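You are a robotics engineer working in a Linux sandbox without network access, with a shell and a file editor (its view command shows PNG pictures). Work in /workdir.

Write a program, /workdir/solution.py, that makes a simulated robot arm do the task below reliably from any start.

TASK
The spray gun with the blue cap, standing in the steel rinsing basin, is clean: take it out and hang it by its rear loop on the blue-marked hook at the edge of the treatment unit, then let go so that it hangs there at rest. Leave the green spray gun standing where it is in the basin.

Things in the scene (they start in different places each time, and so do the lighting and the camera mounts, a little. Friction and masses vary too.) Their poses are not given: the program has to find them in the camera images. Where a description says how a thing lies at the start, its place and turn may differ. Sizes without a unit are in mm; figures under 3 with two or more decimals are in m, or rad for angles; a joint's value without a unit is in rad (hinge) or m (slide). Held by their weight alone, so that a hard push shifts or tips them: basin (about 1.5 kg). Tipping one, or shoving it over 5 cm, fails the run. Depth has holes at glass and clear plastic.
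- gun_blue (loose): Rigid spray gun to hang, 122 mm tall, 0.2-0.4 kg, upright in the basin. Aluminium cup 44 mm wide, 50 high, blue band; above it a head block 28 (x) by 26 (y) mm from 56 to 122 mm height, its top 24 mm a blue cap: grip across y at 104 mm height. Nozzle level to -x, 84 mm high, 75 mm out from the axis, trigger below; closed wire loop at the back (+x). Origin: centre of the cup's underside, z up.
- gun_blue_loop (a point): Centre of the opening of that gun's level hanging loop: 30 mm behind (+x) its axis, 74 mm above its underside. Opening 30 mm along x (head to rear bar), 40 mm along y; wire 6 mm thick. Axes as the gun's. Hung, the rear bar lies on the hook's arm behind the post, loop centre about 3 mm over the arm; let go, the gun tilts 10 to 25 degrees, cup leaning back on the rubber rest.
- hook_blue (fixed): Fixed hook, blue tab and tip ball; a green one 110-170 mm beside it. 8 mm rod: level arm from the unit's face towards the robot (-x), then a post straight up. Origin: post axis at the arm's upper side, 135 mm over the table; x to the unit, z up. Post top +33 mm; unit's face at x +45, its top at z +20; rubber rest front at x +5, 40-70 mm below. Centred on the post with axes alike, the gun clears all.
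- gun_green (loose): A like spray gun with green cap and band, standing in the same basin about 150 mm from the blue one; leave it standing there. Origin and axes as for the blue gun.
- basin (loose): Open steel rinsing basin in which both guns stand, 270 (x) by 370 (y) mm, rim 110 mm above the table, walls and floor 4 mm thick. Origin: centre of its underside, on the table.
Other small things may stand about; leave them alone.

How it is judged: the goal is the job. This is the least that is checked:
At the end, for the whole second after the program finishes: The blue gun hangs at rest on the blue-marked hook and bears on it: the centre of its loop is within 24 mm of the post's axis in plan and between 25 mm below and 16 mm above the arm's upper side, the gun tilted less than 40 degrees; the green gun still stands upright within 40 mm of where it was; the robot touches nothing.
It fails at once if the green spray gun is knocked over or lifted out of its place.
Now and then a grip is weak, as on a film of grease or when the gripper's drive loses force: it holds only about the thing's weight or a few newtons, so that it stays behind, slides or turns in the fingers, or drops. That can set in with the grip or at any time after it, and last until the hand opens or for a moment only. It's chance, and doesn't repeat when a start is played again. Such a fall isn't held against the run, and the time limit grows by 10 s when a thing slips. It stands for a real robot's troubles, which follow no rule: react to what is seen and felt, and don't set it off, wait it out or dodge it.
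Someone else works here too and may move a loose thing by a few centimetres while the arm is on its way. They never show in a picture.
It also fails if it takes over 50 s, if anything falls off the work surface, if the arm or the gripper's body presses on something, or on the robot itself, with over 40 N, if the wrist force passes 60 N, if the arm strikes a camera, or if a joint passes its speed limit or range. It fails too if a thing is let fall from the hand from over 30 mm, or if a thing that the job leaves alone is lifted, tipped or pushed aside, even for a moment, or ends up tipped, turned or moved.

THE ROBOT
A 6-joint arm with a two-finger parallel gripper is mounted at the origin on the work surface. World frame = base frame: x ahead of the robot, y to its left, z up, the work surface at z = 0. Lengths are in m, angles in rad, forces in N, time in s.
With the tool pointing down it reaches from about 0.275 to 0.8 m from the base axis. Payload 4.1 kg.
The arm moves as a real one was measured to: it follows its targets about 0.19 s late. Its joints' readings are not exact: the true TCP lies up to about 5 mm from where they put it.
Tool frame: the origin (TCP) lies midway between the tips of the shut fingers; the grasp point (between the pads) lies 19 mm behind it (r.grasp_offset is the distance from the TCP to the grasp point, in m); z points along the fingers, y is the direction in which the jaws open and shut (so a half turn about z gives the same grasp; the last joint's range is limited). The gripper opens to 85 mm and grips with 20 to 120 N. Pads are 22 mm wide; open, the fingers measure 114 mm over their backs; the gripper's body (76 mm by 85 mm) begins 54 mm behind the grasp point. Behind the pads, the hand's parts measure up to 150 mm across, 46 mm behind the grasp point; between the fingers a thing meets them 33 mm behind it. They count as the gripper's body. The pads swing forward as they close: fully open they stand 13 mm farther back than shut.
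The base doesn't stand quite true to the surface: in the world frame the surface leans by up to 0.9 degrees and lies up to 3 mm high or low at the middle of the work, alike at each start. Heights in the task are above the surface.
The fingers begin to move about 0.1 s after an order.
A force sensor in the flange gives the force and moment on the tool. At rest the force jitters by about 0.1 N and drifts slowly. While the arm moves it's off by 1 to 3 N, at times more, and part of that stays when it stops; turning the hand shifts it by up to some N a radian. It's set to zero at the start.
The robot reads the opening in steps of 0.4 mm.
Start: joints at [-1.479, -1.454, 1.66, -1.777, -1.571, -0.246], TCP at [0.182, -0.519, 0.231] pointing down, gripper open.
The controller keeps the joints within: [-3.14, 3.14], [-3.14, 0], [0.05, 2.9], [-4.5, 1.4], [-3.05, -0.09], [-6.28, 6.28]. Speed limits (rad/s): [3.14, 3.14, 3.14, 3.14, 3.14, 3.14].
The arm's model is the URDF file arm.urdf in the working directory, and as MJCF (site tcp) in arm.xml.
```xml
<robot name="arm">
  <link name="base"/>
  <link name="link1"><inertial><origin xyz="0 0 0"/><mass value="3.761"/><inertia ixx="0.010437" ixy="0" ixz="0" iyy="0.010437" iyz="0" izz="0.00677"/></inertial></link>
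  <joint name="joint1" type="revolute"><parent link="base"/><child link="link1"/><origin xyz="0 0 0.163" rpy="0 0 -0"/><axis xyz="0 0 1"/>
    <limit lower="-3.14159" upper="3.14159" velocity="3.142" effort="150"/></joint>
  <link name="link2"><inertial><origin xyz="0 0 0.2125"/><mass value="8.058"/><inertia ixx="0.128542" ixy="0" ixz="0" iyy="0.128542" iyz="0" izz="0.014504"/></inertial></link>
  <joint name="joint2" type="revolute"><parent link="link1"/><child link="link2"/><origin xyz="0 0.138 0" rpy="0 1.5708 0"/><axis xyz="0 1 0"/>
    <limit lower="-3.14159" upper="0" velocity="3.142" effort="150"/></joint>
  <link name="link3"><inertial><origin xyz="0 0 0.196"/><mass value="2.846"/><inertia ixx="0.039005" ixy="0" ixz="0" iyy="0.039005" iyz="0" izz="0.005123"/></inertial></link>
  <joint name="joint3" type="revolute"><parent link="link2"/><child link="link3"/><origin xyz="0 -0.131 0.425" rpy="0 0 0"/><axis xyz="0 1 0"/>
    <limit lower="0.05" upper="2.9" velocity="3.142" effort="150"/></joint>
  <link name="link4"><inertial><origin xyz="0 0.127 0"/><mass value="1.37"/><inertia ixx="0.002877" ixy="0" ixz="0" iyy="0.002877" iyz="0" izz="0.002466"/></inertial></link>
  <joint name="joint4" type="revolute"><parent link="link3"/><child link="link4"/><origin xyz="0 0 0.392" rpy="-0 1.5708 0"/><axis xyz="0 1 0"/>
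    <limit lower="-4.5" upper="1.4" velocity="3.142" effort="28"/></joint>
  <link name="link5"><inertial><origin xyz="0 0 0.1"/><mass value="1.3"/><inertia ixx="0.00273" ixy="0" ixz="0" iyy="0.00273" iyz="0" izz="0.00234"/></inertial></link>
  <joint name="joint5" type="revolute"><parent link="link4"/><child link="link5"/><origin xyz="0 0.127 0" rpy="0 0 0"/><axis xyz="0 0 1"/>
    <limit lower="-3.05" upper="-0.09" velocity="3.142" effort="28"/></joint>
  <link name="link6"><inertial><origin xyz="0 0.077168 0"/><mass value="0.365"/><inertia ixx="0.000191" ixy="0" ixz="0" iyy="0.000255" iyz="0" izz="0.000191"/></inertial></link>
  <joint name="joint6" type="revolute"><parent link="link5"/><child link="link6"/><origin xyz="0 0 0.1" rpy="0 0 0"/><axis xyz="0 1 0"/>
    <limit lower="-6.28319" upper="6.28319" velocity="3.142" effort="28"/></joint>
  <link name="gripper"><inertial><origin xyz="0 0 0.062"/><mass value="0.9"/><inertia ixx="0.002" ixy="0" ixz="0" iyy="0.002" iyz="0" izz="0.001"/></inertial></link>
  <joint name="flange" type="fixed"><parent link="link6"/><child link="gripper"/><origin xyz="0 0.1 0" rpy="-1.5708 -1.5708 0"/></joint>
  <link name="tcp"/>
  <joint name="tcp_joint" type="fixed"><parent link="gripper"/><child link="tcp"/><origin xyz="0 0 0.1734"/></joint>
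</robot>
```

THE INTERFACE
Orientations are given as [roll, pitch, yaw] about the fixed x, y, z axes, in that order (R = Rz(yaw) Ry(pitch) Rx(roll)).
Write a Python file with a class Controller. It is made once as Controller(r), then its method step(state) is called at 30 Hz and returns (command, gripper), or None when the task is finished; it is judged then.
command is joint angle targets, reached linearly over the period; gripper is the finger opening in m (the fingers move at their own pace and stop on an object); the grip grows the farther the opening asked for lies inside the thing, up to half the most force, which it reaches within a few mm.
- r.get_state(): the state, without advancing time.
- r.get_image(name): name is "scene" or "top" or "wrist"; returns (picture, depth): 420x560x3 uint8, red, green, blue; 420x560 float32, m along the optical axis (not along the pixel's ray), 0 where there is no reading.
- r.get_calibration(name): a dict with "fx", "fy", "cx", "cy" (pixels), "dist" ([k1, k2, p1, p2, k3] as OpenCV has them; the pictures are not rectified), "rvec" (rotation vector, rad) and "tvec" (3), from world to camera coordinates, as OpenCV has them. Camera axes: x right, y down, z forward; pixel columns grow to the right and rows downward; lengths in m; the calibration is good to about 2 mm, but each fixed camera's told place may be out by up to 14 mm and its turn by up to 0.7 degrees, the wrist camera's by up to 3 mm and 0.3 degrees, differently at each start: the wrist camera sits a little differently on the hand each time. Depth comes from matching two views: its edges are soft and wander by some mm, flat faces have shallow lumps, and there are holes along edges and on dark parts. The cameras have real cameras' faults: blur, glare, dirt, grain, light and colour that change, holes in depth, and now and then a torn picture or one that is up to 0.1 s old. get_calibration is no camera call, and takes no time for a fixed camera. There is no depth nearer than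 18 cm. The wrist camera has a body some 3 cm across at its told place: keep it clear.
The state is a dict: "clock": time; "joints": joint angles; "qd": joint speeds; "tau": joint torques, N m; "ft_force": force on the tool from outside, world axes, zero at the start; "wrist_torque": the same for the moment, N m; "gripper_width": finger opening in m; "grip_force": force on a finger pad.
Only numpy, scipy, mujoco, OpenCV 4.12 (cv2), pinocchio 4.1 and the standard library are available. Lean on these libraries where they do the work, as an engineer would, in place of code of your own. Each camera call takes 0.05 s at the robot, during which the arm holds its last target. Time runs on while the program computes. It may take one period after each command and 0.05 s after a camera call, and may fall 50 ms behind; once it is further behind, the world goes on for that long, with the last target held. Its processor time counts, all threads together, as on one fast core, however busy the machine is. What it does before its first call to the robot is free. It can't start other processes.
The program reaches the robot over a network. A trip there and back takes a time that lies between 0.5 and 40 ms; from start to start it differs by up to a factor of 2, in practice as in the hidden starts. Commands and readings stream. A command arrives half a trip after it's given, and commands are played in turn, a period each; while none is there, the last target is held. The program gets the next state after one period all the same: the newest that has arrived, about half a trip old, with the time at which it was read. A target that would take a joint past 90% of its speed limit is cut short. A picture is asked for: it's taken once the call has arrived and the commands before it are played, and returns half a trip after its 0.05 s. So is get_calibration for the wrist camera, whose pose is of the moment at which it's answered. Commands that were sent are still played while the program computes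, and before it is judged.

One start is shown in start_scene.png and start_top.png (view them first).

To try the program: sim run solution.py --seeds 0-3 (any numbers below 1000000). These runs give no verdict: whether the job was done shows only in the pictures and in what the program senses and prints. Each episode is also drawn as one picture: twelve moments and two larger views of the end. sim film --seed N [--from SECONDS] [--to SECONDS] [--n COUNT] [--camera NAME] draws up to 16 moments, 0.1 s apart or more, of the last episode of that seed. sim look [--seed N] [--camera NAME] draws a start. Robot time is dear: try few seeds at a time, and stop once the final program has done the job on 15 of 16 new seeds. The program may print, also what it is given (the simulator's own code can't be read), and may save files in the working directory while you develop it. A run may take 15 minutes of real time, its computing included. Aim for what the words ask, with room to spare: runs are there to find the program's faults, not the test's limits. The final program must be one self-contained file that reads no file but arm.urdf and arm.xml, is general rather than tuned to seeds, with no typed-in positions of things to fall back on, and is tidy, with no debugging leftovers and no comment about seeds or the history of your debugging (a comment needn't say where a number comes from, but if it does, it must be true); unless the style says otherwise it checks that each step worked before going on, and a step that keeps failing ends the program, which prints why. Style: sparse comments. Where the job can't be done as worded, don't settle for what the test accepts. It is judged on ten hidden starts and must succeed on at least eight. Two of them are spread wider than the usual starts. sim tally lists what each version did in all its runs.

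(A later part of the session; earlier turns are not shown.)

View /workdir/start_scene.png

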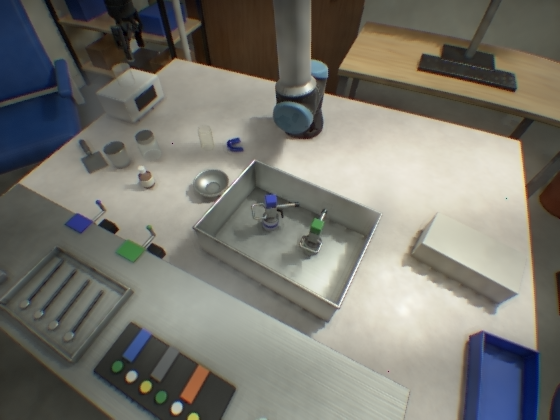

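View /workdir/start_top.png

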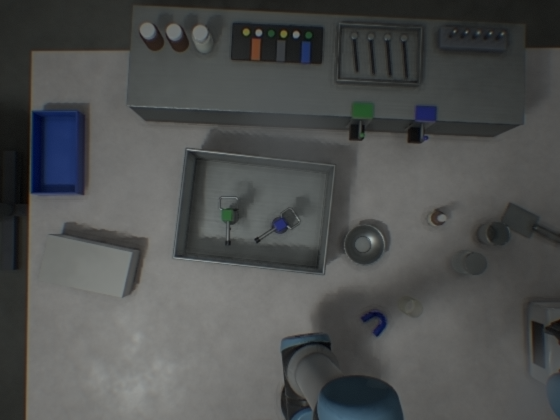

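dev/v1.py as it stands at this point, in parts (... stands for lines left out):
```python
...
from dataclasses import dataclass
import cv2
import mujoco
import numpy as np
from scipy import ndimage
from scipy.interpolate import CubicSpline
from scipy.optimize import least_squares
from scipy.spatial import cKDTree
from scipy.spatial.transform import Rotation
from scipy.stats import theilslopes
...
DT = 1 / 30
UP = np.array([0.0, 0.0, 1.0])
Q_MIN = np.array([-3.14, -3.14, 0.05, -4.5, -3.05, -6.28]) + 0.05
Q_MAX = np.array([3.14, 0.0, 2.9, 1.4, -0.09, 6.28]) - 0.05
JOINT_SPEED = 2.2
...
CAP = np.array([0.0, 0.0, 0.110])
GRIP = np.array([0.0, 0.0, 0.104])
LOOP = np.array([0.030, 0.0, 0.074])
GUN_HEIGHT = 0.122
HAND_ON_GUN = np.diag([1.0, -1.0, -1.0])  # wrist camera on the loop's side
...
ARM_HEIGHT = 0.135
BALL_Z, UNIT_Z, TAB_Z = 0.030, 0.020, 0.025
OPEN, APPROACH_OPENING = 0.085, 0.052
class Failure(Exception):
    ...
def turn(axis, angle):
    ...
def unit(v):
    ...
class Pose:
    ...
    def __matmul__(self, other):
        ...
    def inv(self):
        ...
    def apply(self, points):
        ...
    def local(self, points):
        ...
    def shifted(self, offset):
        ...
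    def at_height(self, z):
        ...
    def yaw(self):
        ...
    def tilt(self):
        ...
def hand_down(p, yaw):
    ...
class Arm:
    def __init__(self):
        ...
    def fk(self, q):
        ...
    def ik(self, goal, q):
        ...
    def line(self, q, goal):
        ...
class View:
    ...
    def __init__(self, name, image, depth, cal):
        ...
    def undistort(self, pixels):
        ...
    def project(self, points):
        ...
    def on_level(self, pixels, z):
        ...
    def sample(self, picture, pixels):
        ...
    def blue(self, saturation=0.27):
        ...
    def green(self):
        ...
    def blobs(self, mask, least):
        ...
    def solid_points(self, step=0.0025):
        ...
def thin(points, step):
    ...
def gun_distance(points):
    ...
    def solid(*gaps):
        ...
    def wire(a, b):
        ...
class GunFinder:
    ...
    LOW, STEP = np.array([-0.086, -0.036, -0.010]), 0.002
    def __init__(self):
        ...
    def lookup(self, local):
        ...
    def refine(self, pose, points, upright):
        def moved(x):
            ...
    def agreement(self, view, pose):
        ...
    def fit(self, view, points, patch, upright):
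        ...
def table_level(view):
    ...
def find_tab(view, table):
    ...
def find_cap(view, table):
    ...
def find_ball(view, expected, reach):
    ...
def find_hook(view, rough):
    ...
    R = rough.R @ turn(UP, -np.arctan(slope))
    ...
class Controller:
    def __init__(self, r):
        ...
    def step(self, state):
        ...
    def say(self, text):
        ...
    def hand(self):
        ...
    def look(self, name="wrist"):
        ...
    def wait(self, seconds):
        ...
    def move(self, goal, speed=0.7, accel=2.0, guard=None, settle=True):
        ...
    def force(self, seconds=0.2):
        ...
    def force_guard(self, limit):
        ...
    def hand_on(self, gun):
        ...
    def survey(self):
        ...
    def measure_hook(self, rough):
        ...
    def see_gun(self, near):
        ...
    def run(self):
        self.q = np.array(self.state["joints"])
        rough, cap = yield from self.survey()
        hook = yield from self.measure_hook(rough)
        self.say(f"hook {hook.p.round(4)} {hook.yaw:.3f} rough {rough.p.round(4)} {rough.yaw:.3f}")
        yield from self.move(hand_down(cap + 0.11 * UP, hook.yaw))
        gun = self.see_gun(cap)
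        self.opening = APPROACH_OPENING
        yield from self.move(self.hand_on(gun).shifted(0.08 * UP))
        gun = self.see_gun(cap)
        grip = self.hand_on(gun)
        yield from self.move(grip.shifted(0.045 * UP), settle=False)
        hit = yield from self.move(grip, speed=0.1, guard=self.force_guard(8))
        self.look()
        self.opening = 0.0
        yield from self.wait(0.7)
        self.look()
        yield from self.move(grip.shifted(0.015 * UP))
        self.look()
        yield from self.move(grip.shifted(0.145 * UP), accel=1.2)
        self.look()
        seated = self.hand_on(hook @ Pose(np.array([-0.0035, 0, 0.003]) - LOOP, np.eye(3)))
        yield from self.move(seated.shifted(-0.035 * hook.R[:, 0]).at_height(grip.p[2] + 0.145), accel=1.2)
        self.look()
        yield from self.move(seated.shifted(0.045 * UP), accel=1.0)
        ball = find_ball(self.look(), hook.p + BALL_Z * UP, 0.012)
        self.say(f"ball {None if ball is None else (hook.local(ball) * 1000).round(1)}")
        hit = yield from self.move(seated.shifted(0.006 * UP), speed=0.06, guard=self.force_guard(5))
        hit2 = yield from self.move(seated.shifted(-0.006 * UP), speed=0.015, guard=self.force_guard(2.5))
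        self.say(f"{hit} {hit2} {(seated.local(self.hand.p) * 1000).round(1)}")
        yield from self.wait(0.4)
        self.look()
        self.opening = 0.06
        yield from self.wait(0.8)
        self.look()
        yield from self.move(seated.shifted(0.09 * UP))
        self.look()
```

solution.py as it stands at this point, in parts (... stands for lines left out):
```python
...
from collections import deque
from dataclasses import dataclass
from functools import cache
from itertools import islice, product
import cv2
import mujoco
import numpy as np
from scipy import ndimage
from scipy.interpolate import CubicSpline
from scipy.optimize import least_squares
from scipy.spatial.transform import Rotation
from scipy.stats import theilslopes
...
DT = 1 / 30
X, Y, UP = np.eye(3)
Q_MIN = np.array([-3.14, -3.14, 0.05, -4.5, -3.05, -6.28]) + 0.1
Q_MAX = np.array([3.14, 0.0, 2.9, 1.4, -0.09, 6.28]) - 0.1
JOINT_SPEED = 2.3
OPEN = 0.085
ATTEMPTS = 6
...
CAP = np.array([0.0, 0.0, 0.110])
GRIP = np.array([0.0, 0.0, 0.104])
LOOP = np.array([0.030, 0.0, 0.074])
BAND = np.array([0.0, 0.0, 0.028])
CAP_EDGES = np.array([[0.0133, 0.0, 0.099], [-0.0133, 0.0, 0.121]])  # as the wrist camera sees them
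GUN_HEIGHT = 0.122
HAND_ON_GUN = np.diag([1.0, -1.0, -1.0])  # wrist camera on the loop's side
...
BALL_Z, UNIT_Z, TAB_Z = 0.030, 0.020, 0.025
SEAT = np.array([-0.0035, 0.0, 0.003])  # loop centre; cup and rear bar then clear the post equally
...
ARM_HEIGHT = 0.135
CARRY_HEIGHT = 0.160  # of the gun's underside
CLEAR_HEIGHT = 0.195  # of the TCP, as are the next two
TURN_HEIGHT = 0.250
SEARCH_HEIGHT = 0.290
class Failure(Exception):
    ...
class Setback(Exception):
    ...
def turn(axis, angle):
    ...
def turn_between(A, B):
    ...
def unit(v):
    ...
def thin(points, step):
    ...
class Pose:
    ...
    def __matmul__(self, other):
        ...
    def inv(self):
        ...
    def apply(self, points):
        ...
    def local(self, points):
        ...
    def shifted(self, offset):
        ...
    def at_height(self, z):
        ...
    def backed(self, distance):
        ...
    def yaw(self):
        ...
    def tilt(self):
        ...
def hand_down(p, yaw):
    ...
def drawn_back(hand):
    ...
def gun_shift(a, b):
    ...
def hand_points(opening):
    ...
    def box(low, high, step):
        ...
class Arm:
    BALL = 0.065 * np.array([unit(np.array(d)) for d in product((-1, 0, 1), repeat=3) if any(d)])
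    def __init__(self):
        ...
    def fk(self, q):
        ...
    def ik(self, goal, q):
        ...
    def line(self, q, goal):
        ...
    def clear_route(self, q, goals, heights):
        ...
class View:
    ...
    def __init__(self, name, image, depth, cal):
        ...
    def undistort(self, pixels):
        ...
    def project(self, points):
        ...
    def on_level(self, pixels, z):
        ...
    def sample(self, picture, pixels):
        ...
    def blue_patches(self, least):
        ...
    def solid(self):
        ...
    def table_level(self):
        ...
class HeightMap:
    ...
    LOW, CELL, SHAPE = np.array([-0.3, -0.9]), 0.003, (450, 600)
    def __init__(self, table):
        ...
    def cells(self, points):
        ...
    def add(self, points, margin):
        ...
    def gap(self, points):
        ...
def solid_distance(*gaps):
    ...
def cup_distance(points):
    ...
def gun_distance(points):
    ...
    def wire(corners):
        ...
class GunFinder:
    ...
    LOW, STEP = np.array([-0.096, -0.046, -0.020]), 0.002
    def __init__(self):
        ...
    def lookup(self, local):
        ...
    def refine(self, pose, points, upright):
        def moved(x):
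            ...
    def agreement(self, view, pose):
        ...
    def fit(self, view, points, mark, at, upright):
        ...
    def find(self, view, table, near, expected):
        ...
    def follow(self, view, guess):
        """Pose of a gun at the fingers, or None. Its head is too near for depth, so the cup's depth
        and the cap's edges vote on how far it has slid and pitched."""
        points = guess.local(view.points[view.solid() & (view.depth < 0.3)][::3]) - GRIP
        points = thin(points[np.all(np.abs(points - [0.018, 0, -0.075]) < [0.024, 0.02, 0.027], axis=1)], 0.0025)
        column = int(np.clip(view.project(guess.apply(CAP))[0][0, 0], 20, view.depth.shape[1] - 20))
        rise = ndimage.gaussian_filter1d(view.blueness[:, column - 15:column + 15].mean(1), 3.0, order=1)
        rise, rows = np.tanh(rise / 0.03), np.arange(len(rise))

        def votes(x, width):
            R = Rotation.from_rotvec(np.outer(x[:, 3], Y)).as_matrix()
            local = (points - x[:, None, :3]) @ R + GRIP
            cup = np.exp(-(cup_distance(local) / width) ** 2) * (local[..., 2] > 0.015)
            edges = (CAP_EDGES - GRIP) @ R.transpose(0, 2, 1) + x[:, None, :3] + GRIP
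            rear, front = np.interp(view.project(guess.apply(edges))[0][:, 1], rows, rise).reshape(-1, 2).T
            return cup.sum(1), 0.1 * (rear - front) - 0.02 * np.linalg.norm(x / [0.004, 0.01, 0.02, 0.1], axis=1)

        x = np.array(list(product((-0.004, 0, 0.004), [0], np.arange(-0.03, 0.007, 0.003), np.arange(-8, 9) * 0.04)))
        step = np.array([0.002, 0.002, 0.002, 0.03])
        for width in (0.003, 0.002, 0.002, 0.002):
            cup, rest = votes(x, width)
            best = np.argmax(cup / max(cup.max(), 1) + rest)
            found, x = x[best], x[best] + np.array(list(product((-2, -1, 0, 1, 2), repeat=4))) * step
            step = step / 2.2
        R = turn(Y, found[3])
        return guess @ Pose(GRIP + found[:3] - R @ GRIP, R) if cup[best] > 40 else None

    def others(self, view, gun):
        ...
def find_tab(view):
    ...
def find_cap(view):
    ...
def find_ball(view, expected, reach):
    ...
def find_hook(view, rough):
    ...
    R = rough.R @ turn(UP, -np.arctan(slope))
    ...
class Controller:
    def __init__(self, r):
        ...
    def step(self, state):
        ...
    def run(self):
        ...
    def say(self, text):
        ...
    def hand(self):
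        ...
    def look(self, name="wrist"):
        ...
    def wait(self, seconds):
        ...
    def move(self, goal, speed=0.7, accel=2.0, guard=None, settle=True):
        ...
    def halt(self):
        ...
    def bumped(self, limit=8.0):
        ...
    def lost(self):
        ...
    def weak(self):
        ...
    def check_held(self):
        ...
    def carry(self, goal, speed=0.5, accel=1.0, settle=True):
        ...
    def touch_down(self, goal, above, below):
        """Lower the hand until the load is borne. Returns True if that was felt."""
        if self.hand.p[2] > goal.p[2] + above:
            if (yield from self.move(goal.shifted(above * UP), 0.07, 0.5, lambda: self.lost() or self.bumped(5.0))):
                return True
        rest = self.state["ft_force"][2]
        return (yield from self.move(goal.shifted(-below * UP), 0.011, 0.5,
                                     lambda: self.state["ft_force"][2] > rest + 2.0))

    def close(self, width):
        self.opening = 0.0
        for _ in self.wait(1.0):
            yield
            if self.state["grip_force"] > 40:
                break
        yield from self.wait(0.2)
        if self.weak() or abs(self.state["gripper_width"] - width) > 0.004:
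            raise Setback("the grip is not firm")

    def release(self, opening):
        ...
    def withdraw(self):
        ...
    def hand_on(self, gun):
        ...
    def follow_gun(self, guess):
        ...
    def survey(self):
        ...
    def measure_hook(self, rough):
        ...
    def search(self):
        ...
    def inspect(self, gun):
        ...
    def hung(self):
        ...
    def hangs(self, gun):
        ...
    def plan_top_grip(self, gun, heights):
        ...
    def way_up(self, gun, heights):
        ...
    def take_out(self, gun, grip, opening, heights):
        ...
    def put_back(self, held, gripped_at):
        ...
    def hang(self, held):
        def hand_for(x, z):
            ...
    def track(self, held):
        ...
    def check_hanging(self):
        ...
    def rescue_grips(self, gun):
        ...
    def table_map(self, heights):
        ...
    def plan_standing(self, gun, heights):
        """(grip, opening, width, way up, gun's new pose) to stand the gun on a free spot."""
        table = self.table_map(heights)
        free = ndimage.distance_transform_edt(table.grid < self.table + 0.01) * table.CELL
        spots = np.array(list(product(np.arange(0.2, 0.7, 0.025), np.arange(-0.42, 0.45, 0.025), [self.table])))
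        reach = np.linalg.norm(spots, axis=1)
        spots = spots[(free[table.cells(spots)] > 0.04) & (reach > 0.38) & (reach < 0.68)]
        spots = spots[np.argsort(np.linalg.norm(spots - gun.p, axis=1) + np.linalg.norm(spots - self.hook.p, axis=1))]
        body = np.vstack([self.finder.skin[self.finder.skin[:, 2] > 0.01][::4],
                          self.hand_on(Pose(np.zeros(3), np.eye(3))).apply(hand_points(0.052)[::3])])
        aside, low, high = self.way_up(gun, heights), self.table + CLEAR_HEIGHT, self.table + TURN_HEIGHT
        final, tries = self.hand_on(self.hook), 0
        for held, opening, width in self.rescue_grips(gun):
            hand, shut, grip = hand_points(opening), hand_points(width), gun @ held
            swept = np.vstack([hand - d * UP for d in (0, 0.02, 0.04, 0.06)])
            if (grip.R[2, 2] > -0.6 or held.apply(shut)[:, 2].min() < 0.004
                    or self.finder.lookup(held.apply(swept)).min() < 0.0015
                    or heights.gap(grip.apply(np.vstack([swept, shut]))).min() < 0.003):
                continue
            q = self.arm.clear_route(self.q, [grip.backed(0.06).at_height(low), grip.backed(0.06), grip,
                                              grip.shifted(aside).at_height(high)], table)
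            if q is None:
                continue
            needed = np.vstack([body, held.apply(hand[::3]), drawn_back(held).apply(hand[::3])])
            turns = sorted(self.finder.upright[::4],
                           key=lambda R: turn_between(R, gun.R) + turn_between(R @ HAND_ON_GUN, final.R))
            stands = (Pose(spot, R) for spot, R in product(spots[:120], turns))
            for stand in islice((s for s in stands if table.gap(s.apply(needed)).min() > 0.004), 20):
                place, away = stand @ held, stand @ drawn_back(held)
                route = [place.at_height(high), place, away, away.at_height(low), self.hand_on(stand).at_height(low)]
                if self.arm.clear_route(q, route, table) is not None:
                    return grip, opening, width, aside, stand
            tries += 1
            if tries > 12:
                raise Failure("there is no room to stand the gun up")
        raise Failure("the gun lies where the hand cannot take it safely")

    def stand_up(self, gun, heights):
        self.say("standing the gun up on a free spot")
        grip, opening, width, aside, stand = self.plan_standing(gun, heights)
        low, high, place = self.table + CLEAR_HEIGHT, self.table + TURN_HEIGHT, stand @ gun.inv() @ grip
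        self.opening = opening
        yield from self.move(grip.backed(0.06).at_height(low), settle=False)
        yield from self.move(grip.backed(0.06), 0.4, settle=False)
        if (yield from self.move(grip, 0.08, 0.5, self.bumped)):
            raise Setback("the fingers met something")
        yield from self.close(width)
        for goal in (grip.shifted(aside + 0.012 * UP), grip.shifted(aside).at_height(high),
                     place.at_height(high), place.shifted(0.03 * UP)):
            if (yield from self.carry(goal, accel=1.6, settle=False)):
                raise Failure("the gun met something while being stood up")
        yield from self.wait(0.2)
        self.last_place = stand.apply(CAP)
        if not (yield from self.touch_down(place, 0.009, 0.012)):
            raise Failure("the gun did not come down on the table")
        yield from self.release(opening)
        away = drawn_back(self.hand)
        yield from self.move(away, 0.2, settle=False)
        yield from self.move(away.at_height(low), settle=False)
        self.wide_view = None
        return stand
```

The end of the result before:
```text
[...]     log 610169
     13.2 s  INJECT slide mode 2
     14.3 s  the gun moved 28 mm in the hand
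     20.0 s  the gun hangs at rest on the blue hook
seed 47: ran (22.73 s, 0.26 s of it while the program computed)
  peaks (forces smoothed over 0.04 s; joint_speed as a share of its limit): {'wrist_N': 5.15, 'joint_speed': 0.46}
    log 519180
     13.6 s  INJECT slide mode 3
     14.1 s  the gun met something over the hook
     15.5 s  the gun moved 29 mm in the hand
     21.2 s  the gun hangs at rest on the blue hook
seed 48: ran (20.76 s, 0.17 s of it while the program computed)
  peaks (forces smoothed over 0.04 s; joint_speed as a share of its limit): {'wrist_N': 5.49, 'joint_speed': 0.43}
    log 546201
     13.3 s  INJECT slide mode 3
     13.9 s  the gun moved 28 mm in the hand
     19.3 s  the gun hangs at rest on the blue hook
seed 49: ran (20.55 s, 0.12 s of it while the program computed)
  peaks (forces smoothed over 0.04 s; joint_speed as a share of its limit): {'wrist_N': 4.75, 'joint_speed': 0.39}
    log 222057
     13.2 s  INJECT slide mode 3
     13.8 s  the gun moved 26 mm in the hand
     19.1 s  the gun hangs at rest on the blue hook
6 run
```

```bash
cd /workdir; python - <<'E'
s=open('solution.py').read()
def R(a,b):
    global s
    assert s.count(a)==1,a
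    s=s.replace(a,b)
def between(a,b,new):
    global s
    i=s.index(a); j=s.index(b,i); s=s[:i]+new+s[j:]
R("np.arange(-0.03, 0.007, 0.003), np.arange(-8, 9) * 0.04)))","np.arange(-12, 3) * 0.003, np.arange(-8, 9) * 0.04)))")
R("[0.018, 0, -0.075]) < [0.024, 0.02, 0.027]","[0.018, 0, -0.078]) < [0.024, 0.02, 0.030]")
between("        if self.hand.p[2] > goal.p[2] + above:","    def close(",'''        rest = np.mean(self.forces, axis=0)[2]
        if self.hand.p[2] > goal.p[2] + above:
            stopped = yield from self.move(goal.shifted(above * UP), 0.07, 0.5, lambda: self.lost() or self.bumped(6.0))
            self.check_held()
            if stopped and self.forces[-1][2] > rest + 1.5:
                return True
            rest = self.forces[-1][2]
        return (yield from self.move(goal.shifted(-below * UP), 0.011, 0.5, lambda: self.forces[-1][2] > rest + 2.0))

''')
R("yield from self.wait(0.2)\n        self.last_place","yield from self.wait(0.4)\n        self.last_place")
R("drawn_back(held).apply(hand[::3])])","drawn_back(held).apply(hand[::3]),\n                                held.apply(Arm.BALL - 0.27 * UP)])")
R("product(spots[:120], turns)","product([*spots[:50], *spots[50::3]], turns)")
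open('solution.py','w').write(s)
E
time python dev/n.py 253768 399641 | cut -c1-100; awk 'length>120' solution.py; sed -n '/^class GunFinder/,$p' solution.py
```

```text
253768 [ 0.565 -0.11   0.026] 1.3212633821547954 [((0.026, 'tilt'), 60), ((0.028, 'map'), 48), ((0.0
   rescue 2.7835645934679842 0.068 0.044 [0. 0. 0.] [0.225 0.355 0.006] -1.7453292519943295
399641 [ 0.558 -0.056  0.027] 1.5817523161218072 [((0.026, 'tilt'), 60), ((0.028, 'map'), 48), ((0.0
    the gun lies where the hand cannot take it safely
class GunFinder:
    """Fits the gun's shape to what the wrist camera sees."""
    LOW, STEP = np.array([-0.096, -0.046, -0.020]), 0.002

    def __init__(self):
        cells = np.moveaxis(np.indices((84, 47, 82)), 0, -1) * self.STEP + self.LOW
        self.grid = gun_distance(cells)
        self.skin = thin(cells[np.abs(self.grid) < 0.0012], 0.005)
        inner = cells[self.grid < -0.0015]
        limbs = np.hypot(inner[:, 0], inner[:, 1]) > 0.024
        self.core = np.vstack([thin(inner[~limbs], 0.012), thin(inner[limbs], 0.006)])
        self.upright = np.array([turn(UP, a) for a in np.radians(np.arange(0, 360, 5))])
        self.any_way = Rotation.random(5000, random_state=0).as_matrix()

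    def lookup(self, local):
        cell = np.clip(np.round((local - self.LOW) / self.STEP).astype(int), 0, np.array(self.grid.shape) - 1)
        return self.grid[cell[..., 0], cell[..., 1], cell[..., 2]]

    def refine(self, pose, points, upright):
        def moved(x):
            R = turn(x[3] * UP if upright else x[3:], 20.0) @ pose.R
            return Pose(pose.apply(CAP) + x[:3] - R @ CAP, R)

        for reach in (0.009, 0.004) if upright else (0.015, 0.008, 0.004):
            near = points[np.abs(self.lookup(pose.local(points))) < reach]
            if len(near) < 30:
                break
            near = near[::1 + len(near) // 400]
            fit = least_squares(lambda x: gun_distance(moved(x).local(near)), np.zeros(4 if upright else 6),
                                loss="cauchy", f_scale=reach / 4, x_scale=0.003, max_nfev=6)
            pose = moved(fit.x)
        return pose

    def agreement(self, view, pose):
        """Share of the gun that the depth confirms, less the share that it sees through."""
        if view.sample(view.green, view.project(pose.apply(CAP))[0])[0]:
            return -1.0
        pixels, depth = view.project(pose.apply(self.core))
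        seen = view.sample(view.depth, pixels)
        on_gun = np.abs(self.lookup(pose.local(view.sample(view.points, pixels)))) < 0.004
        return np.mean((seen > 0) & on_gun) - np.mean(seen > depth + 0.008)

    def fit(self, view, points, mark, at, upright):
        """Best (agreement, pose) with the gun's point `mark` near the world point `at`."""
        turns = self.upright if upright else self.any_way
        probes = (self.core[::1 if upright else 4] - mark) @ turns.transpose(0, 2, 1) + at
        pixels, depth = view.project(probes)
        behind = (depth - view.sample(view.depth, pixels)).reshape(len(turns), -1)
        possible = (behind > -0.006) & (probes[..., 2] > points[:, 2].min() - 0.015)
        starts = []
        for i in np.argsort(-np.mean(possible & (behind < 0.05), axis=1))[:60]:
            if possible[i].mean() > 0.7 and all(turn_between(turns[i], R) > 0.55 for R in starts):
                starts.append(turns[i])
        best = (-1.0, None)
        for R in starts[:4]:
            pose = self.refine(Pose(at - R @ mark, R), points, upright)
            if np.linalg.norm(pose.apply(mark) - at) < 0.018:
                best = max(best, (self.agreement(view, pose), pose), key=lambda fit: fit[0])
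            if best[0] > 0.88:
                break
        return best

    def find(self, view, table, near, expected):
        """Pose of the blue gun, standing or not, or None. The expected pose is tried first."""
        points = thin(view.points[view.solid() & (view.points[..., 2] > table + 0.010)][::2], 0.0025)
        patches = []
        for centre, area, patch in view.blue_patches(60):
            if 2e-4 < area < 1.8e-3 and all(np.linalg.norm(centre - other) > 0.015 for other, _ in patches):
                patches.append((centre, patch))
        best = (0.7, None)
        for centre, patch in sorted(patches, key=lambda found: np.linalg.norm(found[0] - near))[:4]:
            around = points[np.linalg.norm(points - centre, axis=1) < 0.135]
            if len(around) < 200:
                continue
            if np.linalg.norm(expected.apply(np.array([CAP, BAND])) - centre, axis=1).min() < 0.035:
                pose = self.refine(expected, around, expected.tilt < 1e-3)
                best = max(best, (self.agreement(view, pose), pose), key=lambda fit: fit[0])
            inward, top = unit(centre - view.camera.p), np.percentile(patch[:, 2], 75)
            guesses = [(CAP, centre + 0.012 * inward, False), (BAND, centre + 0.018 * inward, False)]
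            if abs(top - table - GUN_HEIGHT) < 0.015:
                lid = patch[patch[:, 2] > top - 0.003].mean(0)
                guesses.insert(0, (GUN_HEIGHT * UP, lid, True))
            for guess in guesses:
                if best[0] < 0.85:
                    best = max(best, self.fit(view, around, *guess), key=lambda fit: fit[0])
            if best[0] >= 0.85:
                break
        return best[1]

    def follow(self, view, guess):
        """Pose of a gun at the fingers, or None. Its head is too near for depth, so the cup's depth
        and the cap's edges vote on how far it has slid and pitched."""
        points = guess.local(view.points[view.solid() & (view.depth < 0.3)][::3]) - GRIP
        points = thin(points[np.all(np.abs(points - [0.018, 0, -0.078]) < [0.024, 0.02, 0.030], axis=1)], 0.0025)
        column = int(np.clip(view.project(guess.apply(CAP))[0][0, 0], 20, view.depth.shape[1] - 20))
        rise = ndimage.gaussian_filter1d(view.blueness[:, column - 15:column + 15].mean(1), 3.0, order=1)
        rise, rows = np.tanh(rise / 0.03), np.arange(len(rise))

        def votes(x, width):
            R = Rotation.from_rotvec(np.outer(x[:, 3], Y)).as_matrix()
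            local = (points - x[:, None, :3]) @ R + GRIP
            cup = np.exp(-(cup_distance(local) / width) ** 2) * (local[..., 2] > 0.015)
            edges = (CAP_EDGES - GRIP) @ R.transpose(0, 2, 1) + x[:, None, :3] + GRIP
            rear, front = np.interp(view.project(guess.apply(edges))[0][:, 1], rows, rise).reshape(-1, 2).T
            return cup.sum(1), 0.1 * (rear - front) - 0.02 * np.linalg.norm(x / [0.004, 0.01, 0.02, 0.1], axis=1)

        x = np.array(list(product((-0.004, 0, 0.004), [0], np.arange(-12, 3) * 0.003, np.arange(-8, 9) * 0.04)))
        step = np.array([0.002, 0.002, 0.002, 0.03])
        for width in (0.003, 0.002, 0.002, 0.002):
            cup, rest = votes(x, width)
            best = np.argmax(cup / max(cup.max(), 1) + rest)
            found, x = x[best], x[best] + np.array(list(product((-2, -1, 0, 1, 2), repeat=4))) * step
            step = step / 2.2
        R = turn(Y, found[3])
        return guess @ Pose(GRIP + found[:3] - R @ GRIP, R) if cup[best] > 40 else None

    def others(self, view, gun):
        """The view's points without the gun's and without the smear around the fingers."""
        holes = cv2.morphologyEx((~view.valid).astype(np.uint8), cv2.MORPH_OPEN, np.ones((15, 15), np.uint8))
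        outline = cv2.dilate(holes, np.ones((25, 25), np.uint8))
        radius = int(0.009 * view.K[0, 0] / view.project(gun.apply(LOOP))[1][0])
        for u, v in view.project(gun.apply(self.skin))[0]:
            cv2.circle(outline, (int(u), int(v)), radius, 1, -1)
        return view.points[view.solid() & (outline == 0)]


def find_tab(view):
    """Rough pose of the hook, from the blue tab at the unit's near edge."""
    points, table = view.points[view.valid], view.table_level()
    for centre, area, _ in view.blue_patches(25):
        if abs(centre[2] - table - ARM_HEIGHT - TAB_Z) > 0.025 or not 7e-4 < area < 4e-3:
            continue
        around = points[np.linalg.norm(points[:, :2] - centre[:2], axis=1) < 0.15] - centre
        top = around[np.abs(around[:, 2]) < 0.018]
        yaws = np.arctan2(centre[1], centre[0]) + np.radians(np.arange(-60, 61, 2))
        edges = np.percentile(top[:, :2] @ [np.cos(yaws), np.sin(yaws)], 3, axis=0)
        if edges.max() > -0.04:
            R = turn(UP, yaws[edges.argmax()])
            return Pose(centre - R @ [0.06, 0, TAB_Z], R)
    return None


def find_cap(view):
    """Rough place of the standing gun's cap."""
    points, table = view.points[view.valid], view.table_level()
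    for centre, area, _ in view.blue_patches(15):
        if (abs(centre[2] - table - GUN_HEIGHT) < 0.024 and 2e-4 < area < 1.8e-3
                and 0.27 < np.linalg.norm(centre[:2]) < 0.82):
            around = points[np.linalg.norm(points[:, :2] - centre[:2], axis=1) < 0.06]
            if np.mean(around[:, 2] > centre[2] + 0.015) < 0.03:
                return centre
    return None


def find_ball(view, expected, reach):
    """Centre of the hook's tip ball, taken to be at the expected height."""
    size = 0.010 * view.K[0, 0] / view.project(expected)[1][0]
    for blueness in (0.26, 0.17, 0.11):
        _, _, stats, centres = cv2.connectedComponentsWithStats((view.blueness > blueness).astype(np.uint8))
        for (_, _, width, height, area), centre in zip(stats[1:], centres[1:]):
            if area > 0.3 * size ** 2 and max(width, height) < 1.5 * size:
                ball = view.on_level(centre, expected[2])[0]
                if np.linalg.norm(ball - expected) < reach:
                    return ball
    return None


def find_hook(view, rough):
    """Pose of the hook: height and turn from the unit's top edge, place from the ball."""
    tabs = [centre for centre, area, _ in view.blue_patches(400)
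            if area > 4e-4 and np.linalg.norm(rough.local(centre) - [0.06, 0, TAB_Z]) < 0.06]
    if not tabs:
        return None
    local = (view.points[view.valid] - tabs[0]) @ rough.R
    top = local[(np.abs(local[:, 2] + TAB_Z - UNIT_Z) < 0.005) & (np.abs(local[:, 0]) < 0.045)]
    edge = []
    for y in np.r_[-0.09:-0.034:0.005, 0.035:0.091:0.005]:
        strip = np.sort(top[np.abs(top[:, 1] - y) < 0.0025, 0])
        if len(strip) > 60:
            edge.append((strip[10], y))
    if len(edge) < 10:
        return None
    slope, offset = theilslopes(*np.transpose(edge), method="joint")[:2]
    R = rough.R @ turn(UP, -np.arctan(slope))
    face = tabs[0] + offset * rough.R[:, 0]
    ball = find_ball(view, face - 0.045 * R[:, 0] + (BALL_Z - TAB_Z) * UP, 0.012)
    return None if ball is None else Pose(ball - BALL_Z * UP, R)


class Controller:
    def __init__(self, r):
        self.arm, self.finder = Arm(), GunFinder()
        self.r = r
        self.opening = OPEN
        self.forces = deque(maxlen=6)
        self.state = self.q = self.hook = self.table = self.last_place = self.overview = self.wide_view = None
        self.job = self.run()

    def step(self, state):
        self.state = state
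        self.forces.append(np.array(state["ft_force"]))
        try:
            next(self.job)
        except StopIteration:
            return None
        except Failure as why:
            self.say(f"giving up: {why}")
            return None
        return self.q, self.opening

    def run(self):
        self.q = np.array(self.state["joints"])
        rough, self.last_place = yield from self.survey()
        yield from self.measure_hook(rough)
        gun = None
        for _ in range(ATTEMPTS):
            try:
                gun = gun or (yield from self.search())
                if not self.hangs(gun):
                    gun, heights = yield from self.inspect(gun)
                    grip = self.plan_top_grip(gun, heights)
                    if grip is None:
                        gun = yield from self.stand_up(gun, heights)
                        continue
                    held = yield from self.take_out(gun, *grip, heights)
                    yield from self.hang(held)
                yield from self.check_hanging()
                self.say("the gun hangs at rest on the blue hook")
                return
            except Setback as why:
                self.say(why)
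                gun = None
                yield from self.withdraw()
        raise Failure(f"the gun does not hang after {ATTEMPTS} attempts")

    # Sensing and moving

    def say(self, text):
        print(f"{self.state['clock']:5.1f} s  {text}")

    @property
    def hand(self):
        return self.arm.fk(self.state["joints"])

    def look(self, name="wrist"):
        return View(name, *self.r.get_image(name), self.r.get_calibration(name))

    def wait(self, seconds):
        for _ in range(round(seconds / DT)):
            yield

    def move(self, goal, speed=0.7, accel=2.0, guard=None, settle=True):
        """Straight move of the TCP. Returns True if the guard stopped it."""
        knots = self.arm.line(self.q, goal)
        if knots is None:
            raise Failure(f"cannot reach {goal.p.round(3)}")
        path = CubicSpline(np.linspace(0, 1, len(knots)), knots)
        length = np.linalg.norm(goal.p - self.arm.fk(self.q).p)
        sweep = np.abs(np.diff(knots, axis=0)).max() * (len(knots) - 1)
        stretch = max(length, 0.25 * sweep) / accel
        cruise = max(length / speed, sweep / JOINT_SPEED, np.sqrt(stretch), DT)
        rate = np.convolve(np.ones(int(np.ceil(cruise / DT))), np.ones(3 + int(stretch / cruise / DT)))
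        targets = path(np.cumsum(rate) / rate.sum())
        for i in range(len(targets) + (17 if settle else 3)):
            self.q = targets[min(i, len(targets) - 1)]
            yield
            if guard and guard():
                yield from self.halt()
                return True
            if i > len(targets) + 9 and np.abs(self.q - self.state["joints"]).max() < 4e-4:
                break
        return False

    def halt(self):
        """Take back the targets that the lagging arm has not reached yet."""
        reached = np.array(self.state["joints"])
        for i in range(30):
            self.q = self.q + np.clip(reached - self.q, -1.5 * DT, 1.5 * DT)
            yield
            if i > 6 and np.abs(self.state["qd"]).max() < 0.01:
                break

    def bumped(self, limit=8.0):
        """A sudden change of force; the sensor's offset wanders too much to go by the level."""
        return np.linalg.norm(self.forces[-1] - self.forces[0]) > limit

    def lost(self):
        return self.state["gripper_width"] < 0.015

    def weak(self):
        return self.lost() or self.state["grip_force"] < 25

    def check_held(self):
        if self.lost():
            self.last_place = self.hand.p
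            raise Setback("the gun dropped out of the hand")

    def carry(self, goal, speed=0.5, accel=1.0, settle=True):
        """Move with the gun in the hand. Returns True if it met something."""
        stopped = yield from self.move(goal, speed, accel, lambda: self.lost() or self.bumped(12.0), settle)
        self.check_held()
        return stopped
< truncated lines 307-348 >
...ws it moved must be borne out by another."""
        last = guess
        for _ in range(4):
            gun = self.finder.follow(self.look(), guess)
            if gun and gun_shift(gun, last) < 0.003:
                return gun
            last = gun or last
            yield
        return None if last is guess else last

    # Finding things

    def survey(self):
        rough = cap = None
        self.overview = self.look("top")
        for i in range(8):
            view = self.look("scene" if i % 2 else "top") if i else self.overview
            rough = rough or find_tab(view)
            cap = find_cap(view) if cap is None else cap
            if rough and cap is not None:
                return rough, cap
            yield
        raise Failure("the fixed cameras do not show the blue " + ("gun" if rough else "hook"))

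    def measure_hook(self, rough):
        for x, y in ((-0.01, 0), (0.02, 0.03), (-0.03, -0.03)):
            yield from self.move(hand_down(rough.apply(np.array([x, y, 0.105])), rough.yaw))
            last = None
            for _ in range(3):
                hook = find_hook(self.look(), rough)
                if hook and last and np.linalg.norm(hook.p - last.p) < 0.002 and turn_between(hook.R, last.R) < 0.03:
                    self.hook, self.table = hook, hook.p[2] - ARM_HEIGHT
                    return
                last = hook or last
                yield
        raise Failure("the wrist camera does not show the blue hook")

    def search(self):
        self.opening = OPEN
        height = self.table + (0.24 if self.last_place[2] < 0.16 else SEARCH_HEIGHT)
        for x, y in ((0, 0), (0.09, -0.06), (-0.12, -0.06), (0, -0.22), (0.09, 0.16), (-0.12, 0.16)):
            spot = self.last_place[:2] + [x, y]
            spot *= np.clip(np.linalg.norm(spot), 0.33, 0.68) / np.linalg.norm(spot)
            yield from self.move(hand_down([*spot, height], self.hand.yaw))
            self.wide_view = self.look()
            gun = self.finder.find(self.wide_view, self.table, self.last_place, self.hung)
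            if gun:
                return gun
            height = self.table + SEARCH_HEIGHT
        raise Failure("the blue gun is not to be seen")

    def inspect(self, gun):
        """Look closely, until the gun is seen where it was expected. Returns it and its surroundings."""
        for _ in range(4):
            self.last_place = gun.apply(CAP)
            if gun.tilt < 0.6:
                pose = hand_down(gun.apply(GRIP) + 0.08 * UP, gun.yaw)
            else:
                pose = hand_down([*gun.apply(0.04 * UP)[:2], self.table + 0.23], self.hand.yaw)
            yield from self.move(pose)
            view = self.look()
            seen = self.finder.find(view, self.table, self.last_place, gun)
            if seen and gun_shift(seen, gun) < 0.015:
                heights = HeightMap(self.table - 0.005)
                heights.add(self.finder.others(view, seen), 0.003)
                if self.wide_view and self.finder.agreement(self.wide_view, gun) > 0.6:
                    heights.add(self.finder.others(self.wide_view, gun), 0.0)
                return seen, heights
            gun = seen or gun
        raise Setback("the gun was not seen clearly")

    @property
    def hung(self):
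        R = turn(Y, np.radians(-18))
        return self.hook @ Pose(np.array([-0.008, 0, -0.003]) - R @ LOOP, R)

    def hangs(self, gun):
        loop = self.hook.local(gun.apply(LOOP))
        return np.hypot(*loop[:2]) < 0.02 and -0.02 < loop[2] < 0.012 and gun.tilt < np.radians(35)

    # Taking and hanging

    def plan_top_grip(self, gun, heights):
        """(hand pose, opening) that clears the surroundings, or None."""
        if gun.tilt > 0.6:
            return None
        for opening, higher in ((0.052, 0.0), (0.042, 0.0), (0.042, 0.009)):
            grip = self.hand_on(gun).backed(higher)
            if heights.gap(grip.apply(hand_points(opening))).min() > 0.003:
                return grip, opening
        return None

    def way_up(self, gun, heights):
        """The sideways step after which the gun can rise without brushing anything."""
        body = gun.apply(self.finder.skin)
        body = body[body[:, 2] > body[:, 2].min() + 0.012]
        steps = [r * turn(UP, a) @ X for r in (0, 0.006, 0.014, 0.03, 0.05) for a in np.arange(8) * np.pi / 4]
        return min(steps, key=lambda step: np.count_nonzero(heights.gap(body + step) < 0) + 150 * np.linalg.norm(step))

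    def take_out(self, gun, grip, opening, heights):
        """Grip the standing gun and lift it. Returns its pose in the hand."""
        self.opening = opening
        for goal, speed in ((grip.backed(0.045), 0.2), (grip, 0.08)):
            if (yield from self.move(goal, speed, guard=self.bumped)):
                raise Setback("the fingers met something")
            seen = yield from self.follow_gun(gun)
            if not seen or gun_shift(seen, gun) > 0.007:
                raise Setback("the gun is no longer where it was")
        yield from self.close(0.026)
        held = self.hand.inv() @ ((yield from self.follow_gun(seen)) or seen)

        raised = grip.shifted(0.012 * UP + self.way_up(gun, heights))
        for goal in (raised, raised.shifted((self.table + CARRY_HEIGHT - gun.p[2] - 0.012) * UP)):
            stopped = yield from self.move(goal, 0.35, 1.0, lambda: self.weak() or self.bumped(12.0))
            now = None if stopped else (yield from self.follow_gun(self.hand @ held))
            if stopped or (now and gun_shift(now, self.hand @ held) > 0.004):
                yield from self.put_back(held, grip.p[2])
                raise Setback("the gun did not come up firmly in the hand")
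        return held

    def put_back(self, held, gripped_at):
        if self.hand.p[2] > gripped_at + 0.055:
            yield from self.carry(self.hand.at_height(gripped_at + 0.045), 0.4)
        self.check_held()
        gun = yield from self.follow_gun(self.hand @ held)
        slide = max((self.hand @ held).p[2] - gun.p[2], 0.0) if gun else 0.0
        if self.hand.p[2] > gripped_at + slide + 0.003:
            yield from self.touch_down(self.hand.at_height(gripped_at + slide), 0.012 if gun else 0.05, 0.002)

    def hang(self, held):
        def hand_for(x, z):
            return self.hook @ Pose(SEAT + [x, 0, z] - LOOP, np.eye(3)) @ held.inv()

        standoff = CARRY_HEIGHT + LOOP[2] - ARM_HEIGHT - SEAT[2]
        for _ in range(3):
            if (yield from self.carry(hand_for(-0.03, standoff))):
                self.say("the gun met something on the way to the hook")
                standoff += 0.025
                yield from self.carry(self.hand.shifted(0.025 * UP), 0.15)
                continue
            ball = find_ball(self.look(), self.hook.apply(BALL_Z * UP), 0.006)
            if ball is not None:
                self.hook = Pose(ball - BALL_Z * UP, self.hook.R)
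            held = yield from self.track(held)
            self.last_place = self.hook.p
            if (yield from self.carry(hand_for(0, 0.050))):
                self.say("the gun met something over the hook")
                continue
            before, held = held, (yield from self.track(held))
            if gun_shift(before, held) > 0.003:
                yield from self.carry(hand_for(0, 0.045))
            felt = yield from self.touch_down(hand_for(0, 0), 0.005, 0.006)
            held = yield from self.track(held)
            loop = self.hook.local((self.hand @ held).apply(LOOP))
            if abs(loop[0]) < 0.013 and abs(loop[1]) < 0.016 and loop[2] < (0.012 if felt else 0.004):
                yield from self.release(0.06)
                return
            self.say("the loop did not come down on the hook's arm")
            yield from self.carry(self.hand.shifted((0.06 - loop[2]) * UP), 0.15)
        raise Failure("the loop does not go over the post")

    def track(self, held):
        """The gun's present pose in the hand."""
        gun = None if self.lost() else (yield from self.follow_gun(self.hand @ held))
        self.check_held()
        if not gun:
            return held
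        now = self.hand.inv() @ gun
        if gun_shift(now, held) > 0.003:
            self.say(f"the gun moved {1000 * gun_shift(now, held):.0f} mm in the hand")
        return now

    def check_hanging(self):
        yield from self.move(hand_down(self.hook.apply(np.array([-0.034, 0, 0.10])), self.hook.yaw), 0.3)
        last = None
        for _ in range(5):
            gun = self.finder.find(self.look(), self.table, self.hung.apply(CAP), self.hung)
            if gun and last and self.hangs(gun) and gun_shift(gun, last) < 0.002:
                return
            last = gun
            yield from self.wait(0.25)
        raise Setback("the gun is not seen hanging at rest")

    # Standing a fallen gun up

    def rescue_grips(self, gun):
        """(hand in the gun's frame, opening, width): across the cap, or across the cup with level jaws."""
        jaws = [(Y, GRIP[2], 0.026, (0, 25, -25, 45, -45))]
        if gun.tilt > 0.6:
            level = unit(np.cross(UP, gun.R.T @ UP))
            jaws.append((X, CAP[2], 0.028, (45, -45, 60, -60)))
            jaws += [(turn(UP, a) @ level, z, 0.044, (60, 52, 66, 72))
                     for z, a in product((0.026, 0.021, 0.017), (0, 0.25, -0.25, 0.5, -0.5))]
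            jaws.append((X, CAP[2], 0.028, (75, -75, 90, -90)))
        for jaw, height, width, leans in jaws:
            for lean, room, short in product(np.radians(leans), (0.024, 0.014), (0.002, 0.006, 0.010)):
                approach = -turn(jaw, lean) @ UP
                p = height * UP + (self.r.grasp_offset - short) * approach
                for y in (jaw, -jaw):
                    yield Pose(p, np.c_[np.cross(y, approach), y, approach]), width + room, width

    def table_map(self, heights):
        """Everything on the table, with a margin. Places without depth may hold glass and count as taken."""
        points = self.overview.points[self.overview.valid]
        plan = np.c_[points[:, :2], np.ones(len(points))]
        flat = np.abs(points[:, 2] - self.overview.table_level()) < 0.015
        points[:, 2] += self.table - plan @ np.linalg.lstsq(plan[flat], points[flat, 2], rcond=None)[0]
        points = points[np.abs(points[:, 2] - self.table) < 0.25]
        table = HeightMap(self.table)
        table.add(points[points[:, 2] > self.table + 0.012], 0.018)
        seen = np.zeros(table.SHAPE, bool)
        seen[table.cells(points)] = True
        unseen = ndimage.distance_transform_edt(~seen) > 2.5
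        table.grid = np.maximum(table.grid, self.table + 0.11 * (ndimage.distance_transform_edt(~unseen) < 9))
        table.grid = np.maximum(table.grid, np.where(heights.grid > self.table + 0.012, heights.grid, -1))
        return table

    def plan_standing(self, gun, heights):
        """(grip, opening, width, way up, gun's new pose) to stand the gun on a free spot."""
        table = self.table_map(heights)
        free = ndimage.distance_transform_edt(table.grid < self.table + 0.01) * table.CELL
        spots = np.array(list(product(np.arange(0.2, 0.7, 0.025), np.arange(-0.42, 0.45, 0.025), [self.table])))
        reach = np.linalg.norm(spots, axis=1)
        spots = spots[(free[table.cells(spots)] > 0.04) & (reach > 0.38) & (reach < 0.68)]
        spots = spots[np.argsort(np.linalg.norm(spots - gun.p, axis=1) + np.linalg.norm(spots - self.hook.p, axis=1))]
        body = np.vstack([self.finder.skin[self.finder.skin[:, 2] > 0.01][::4],
                          self.hand_on(Pose(np.zeros(3), np.eye(3))).apply(hand_points(0.052)[::3])])
        aside, low, high = self.way_up(gun, heights), self.table + CLEAR_HEIGHT, self.table + TURN_HEIGHT
        final, tries = self.hand_on(self.hook), 0
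        for held, opening, width in self.rescue_grips(gun):
            hand, shut, grip = hand_points(opening), hand_points(width), gun @ held
            swept = np.vstack([hand - d * UP for d in (0, 0.02, 0.04, 0.06)])
            if (grip.R[2, 2] > -0.6 or held.apply(shut)[:, 2].min() < 0.004
                    or self.finder.lookup(held.apply(swept)).min() < 0.0015
                    or heights.gap(grip.apply(np.vstack([swept, shut]))).min() < 0.003):
                continue
            q = self.arm.clear_route(self.q, [grip.backed(0.06).at_height(low), grip.backed(0.06), grip,
                                              grip.shifted(aside).at_height(high)], table)
            if q is None:
                continue
            needed = np.vstack([body, held.apply(hand[::3]), drawn_back(held).apply(hand[::3]),
                                held.apply(Arm.BALL - 0.27 * UP)])
            turns = sorted(self.finder.upright[::4],
                           key=lambda R: turn_between(R, gun.R) + turn_between(R @ HAND_ON_GUN, final.R))
            stands = (Pose(spot, R) for spot, R in product([*spots[:50], *spots[50::3]], turns))
            for stand in islice((s for s in stands if table.gap(s.apply(needed)).min() > 0.004), 20):
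                place, away = stand @ held, stand @ drawn_back(held)
                route = [place.at_height(high), place, away, away.at_height(low), self.hand_on(stand).at_height(low)]
                if self.arm.clear_route(q, route, table) is not None:
                    return grip, opening, width, aside, stand
            tries += 1
            if tries > 12:
                raise Failure("there is no room to stand the gun up")
        raise Failure("the gun lies where the hand cannot take it safely")

    def stand_up(self, gun, heights):
        self.say("standing the gun up on a free spot")
        grip, opening, width, aside, stand = self.plan_standing(gun, heights)
        low, high, place = self.table + CLEAR_HEIGHT, self.table + TURN_HEIGHT, stand @ gun.inv() @ grip
        self.opening = opening
        yield from self.move(grip.backed(0.06).at_height(low), settle=False)
        yield from self.move(grip.backed(0.06), 0.4, settle=False)
        if (yield from self.move(grip, 0.08, 0.5, self.bumped)):
            raise Setback("the fingers met something")
        yield from self.close(width)
        for goal in (grip.shifted(aside + 0.012 * UP), grip.shifted(aside).at_height(high),
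                     place.at_height(high), place.shifted(0.03 * UP)):
            if (yield from self.carry(goal, accel=1.6, settle=False)):
                raise Failure("the gun met something while being stood up")
        yield from self.wait(0.4)
        self.last_place = stand.apply(CAP)
        if not (yield from self.touch_down(place, 0.009, 0.012)):
            raise Failure("the gun did not come down on the table")
        yield from self.release(opening)
        away = drawn_back(self.hand)
        yield from self.move(away, 0.2, settle=False)
        yield from self.move(away.at_height(low), settle=False)
        self.wide_view = None
        return stand

real	0m5.061s
user	0m7.859s
sys	0m0.599s
```

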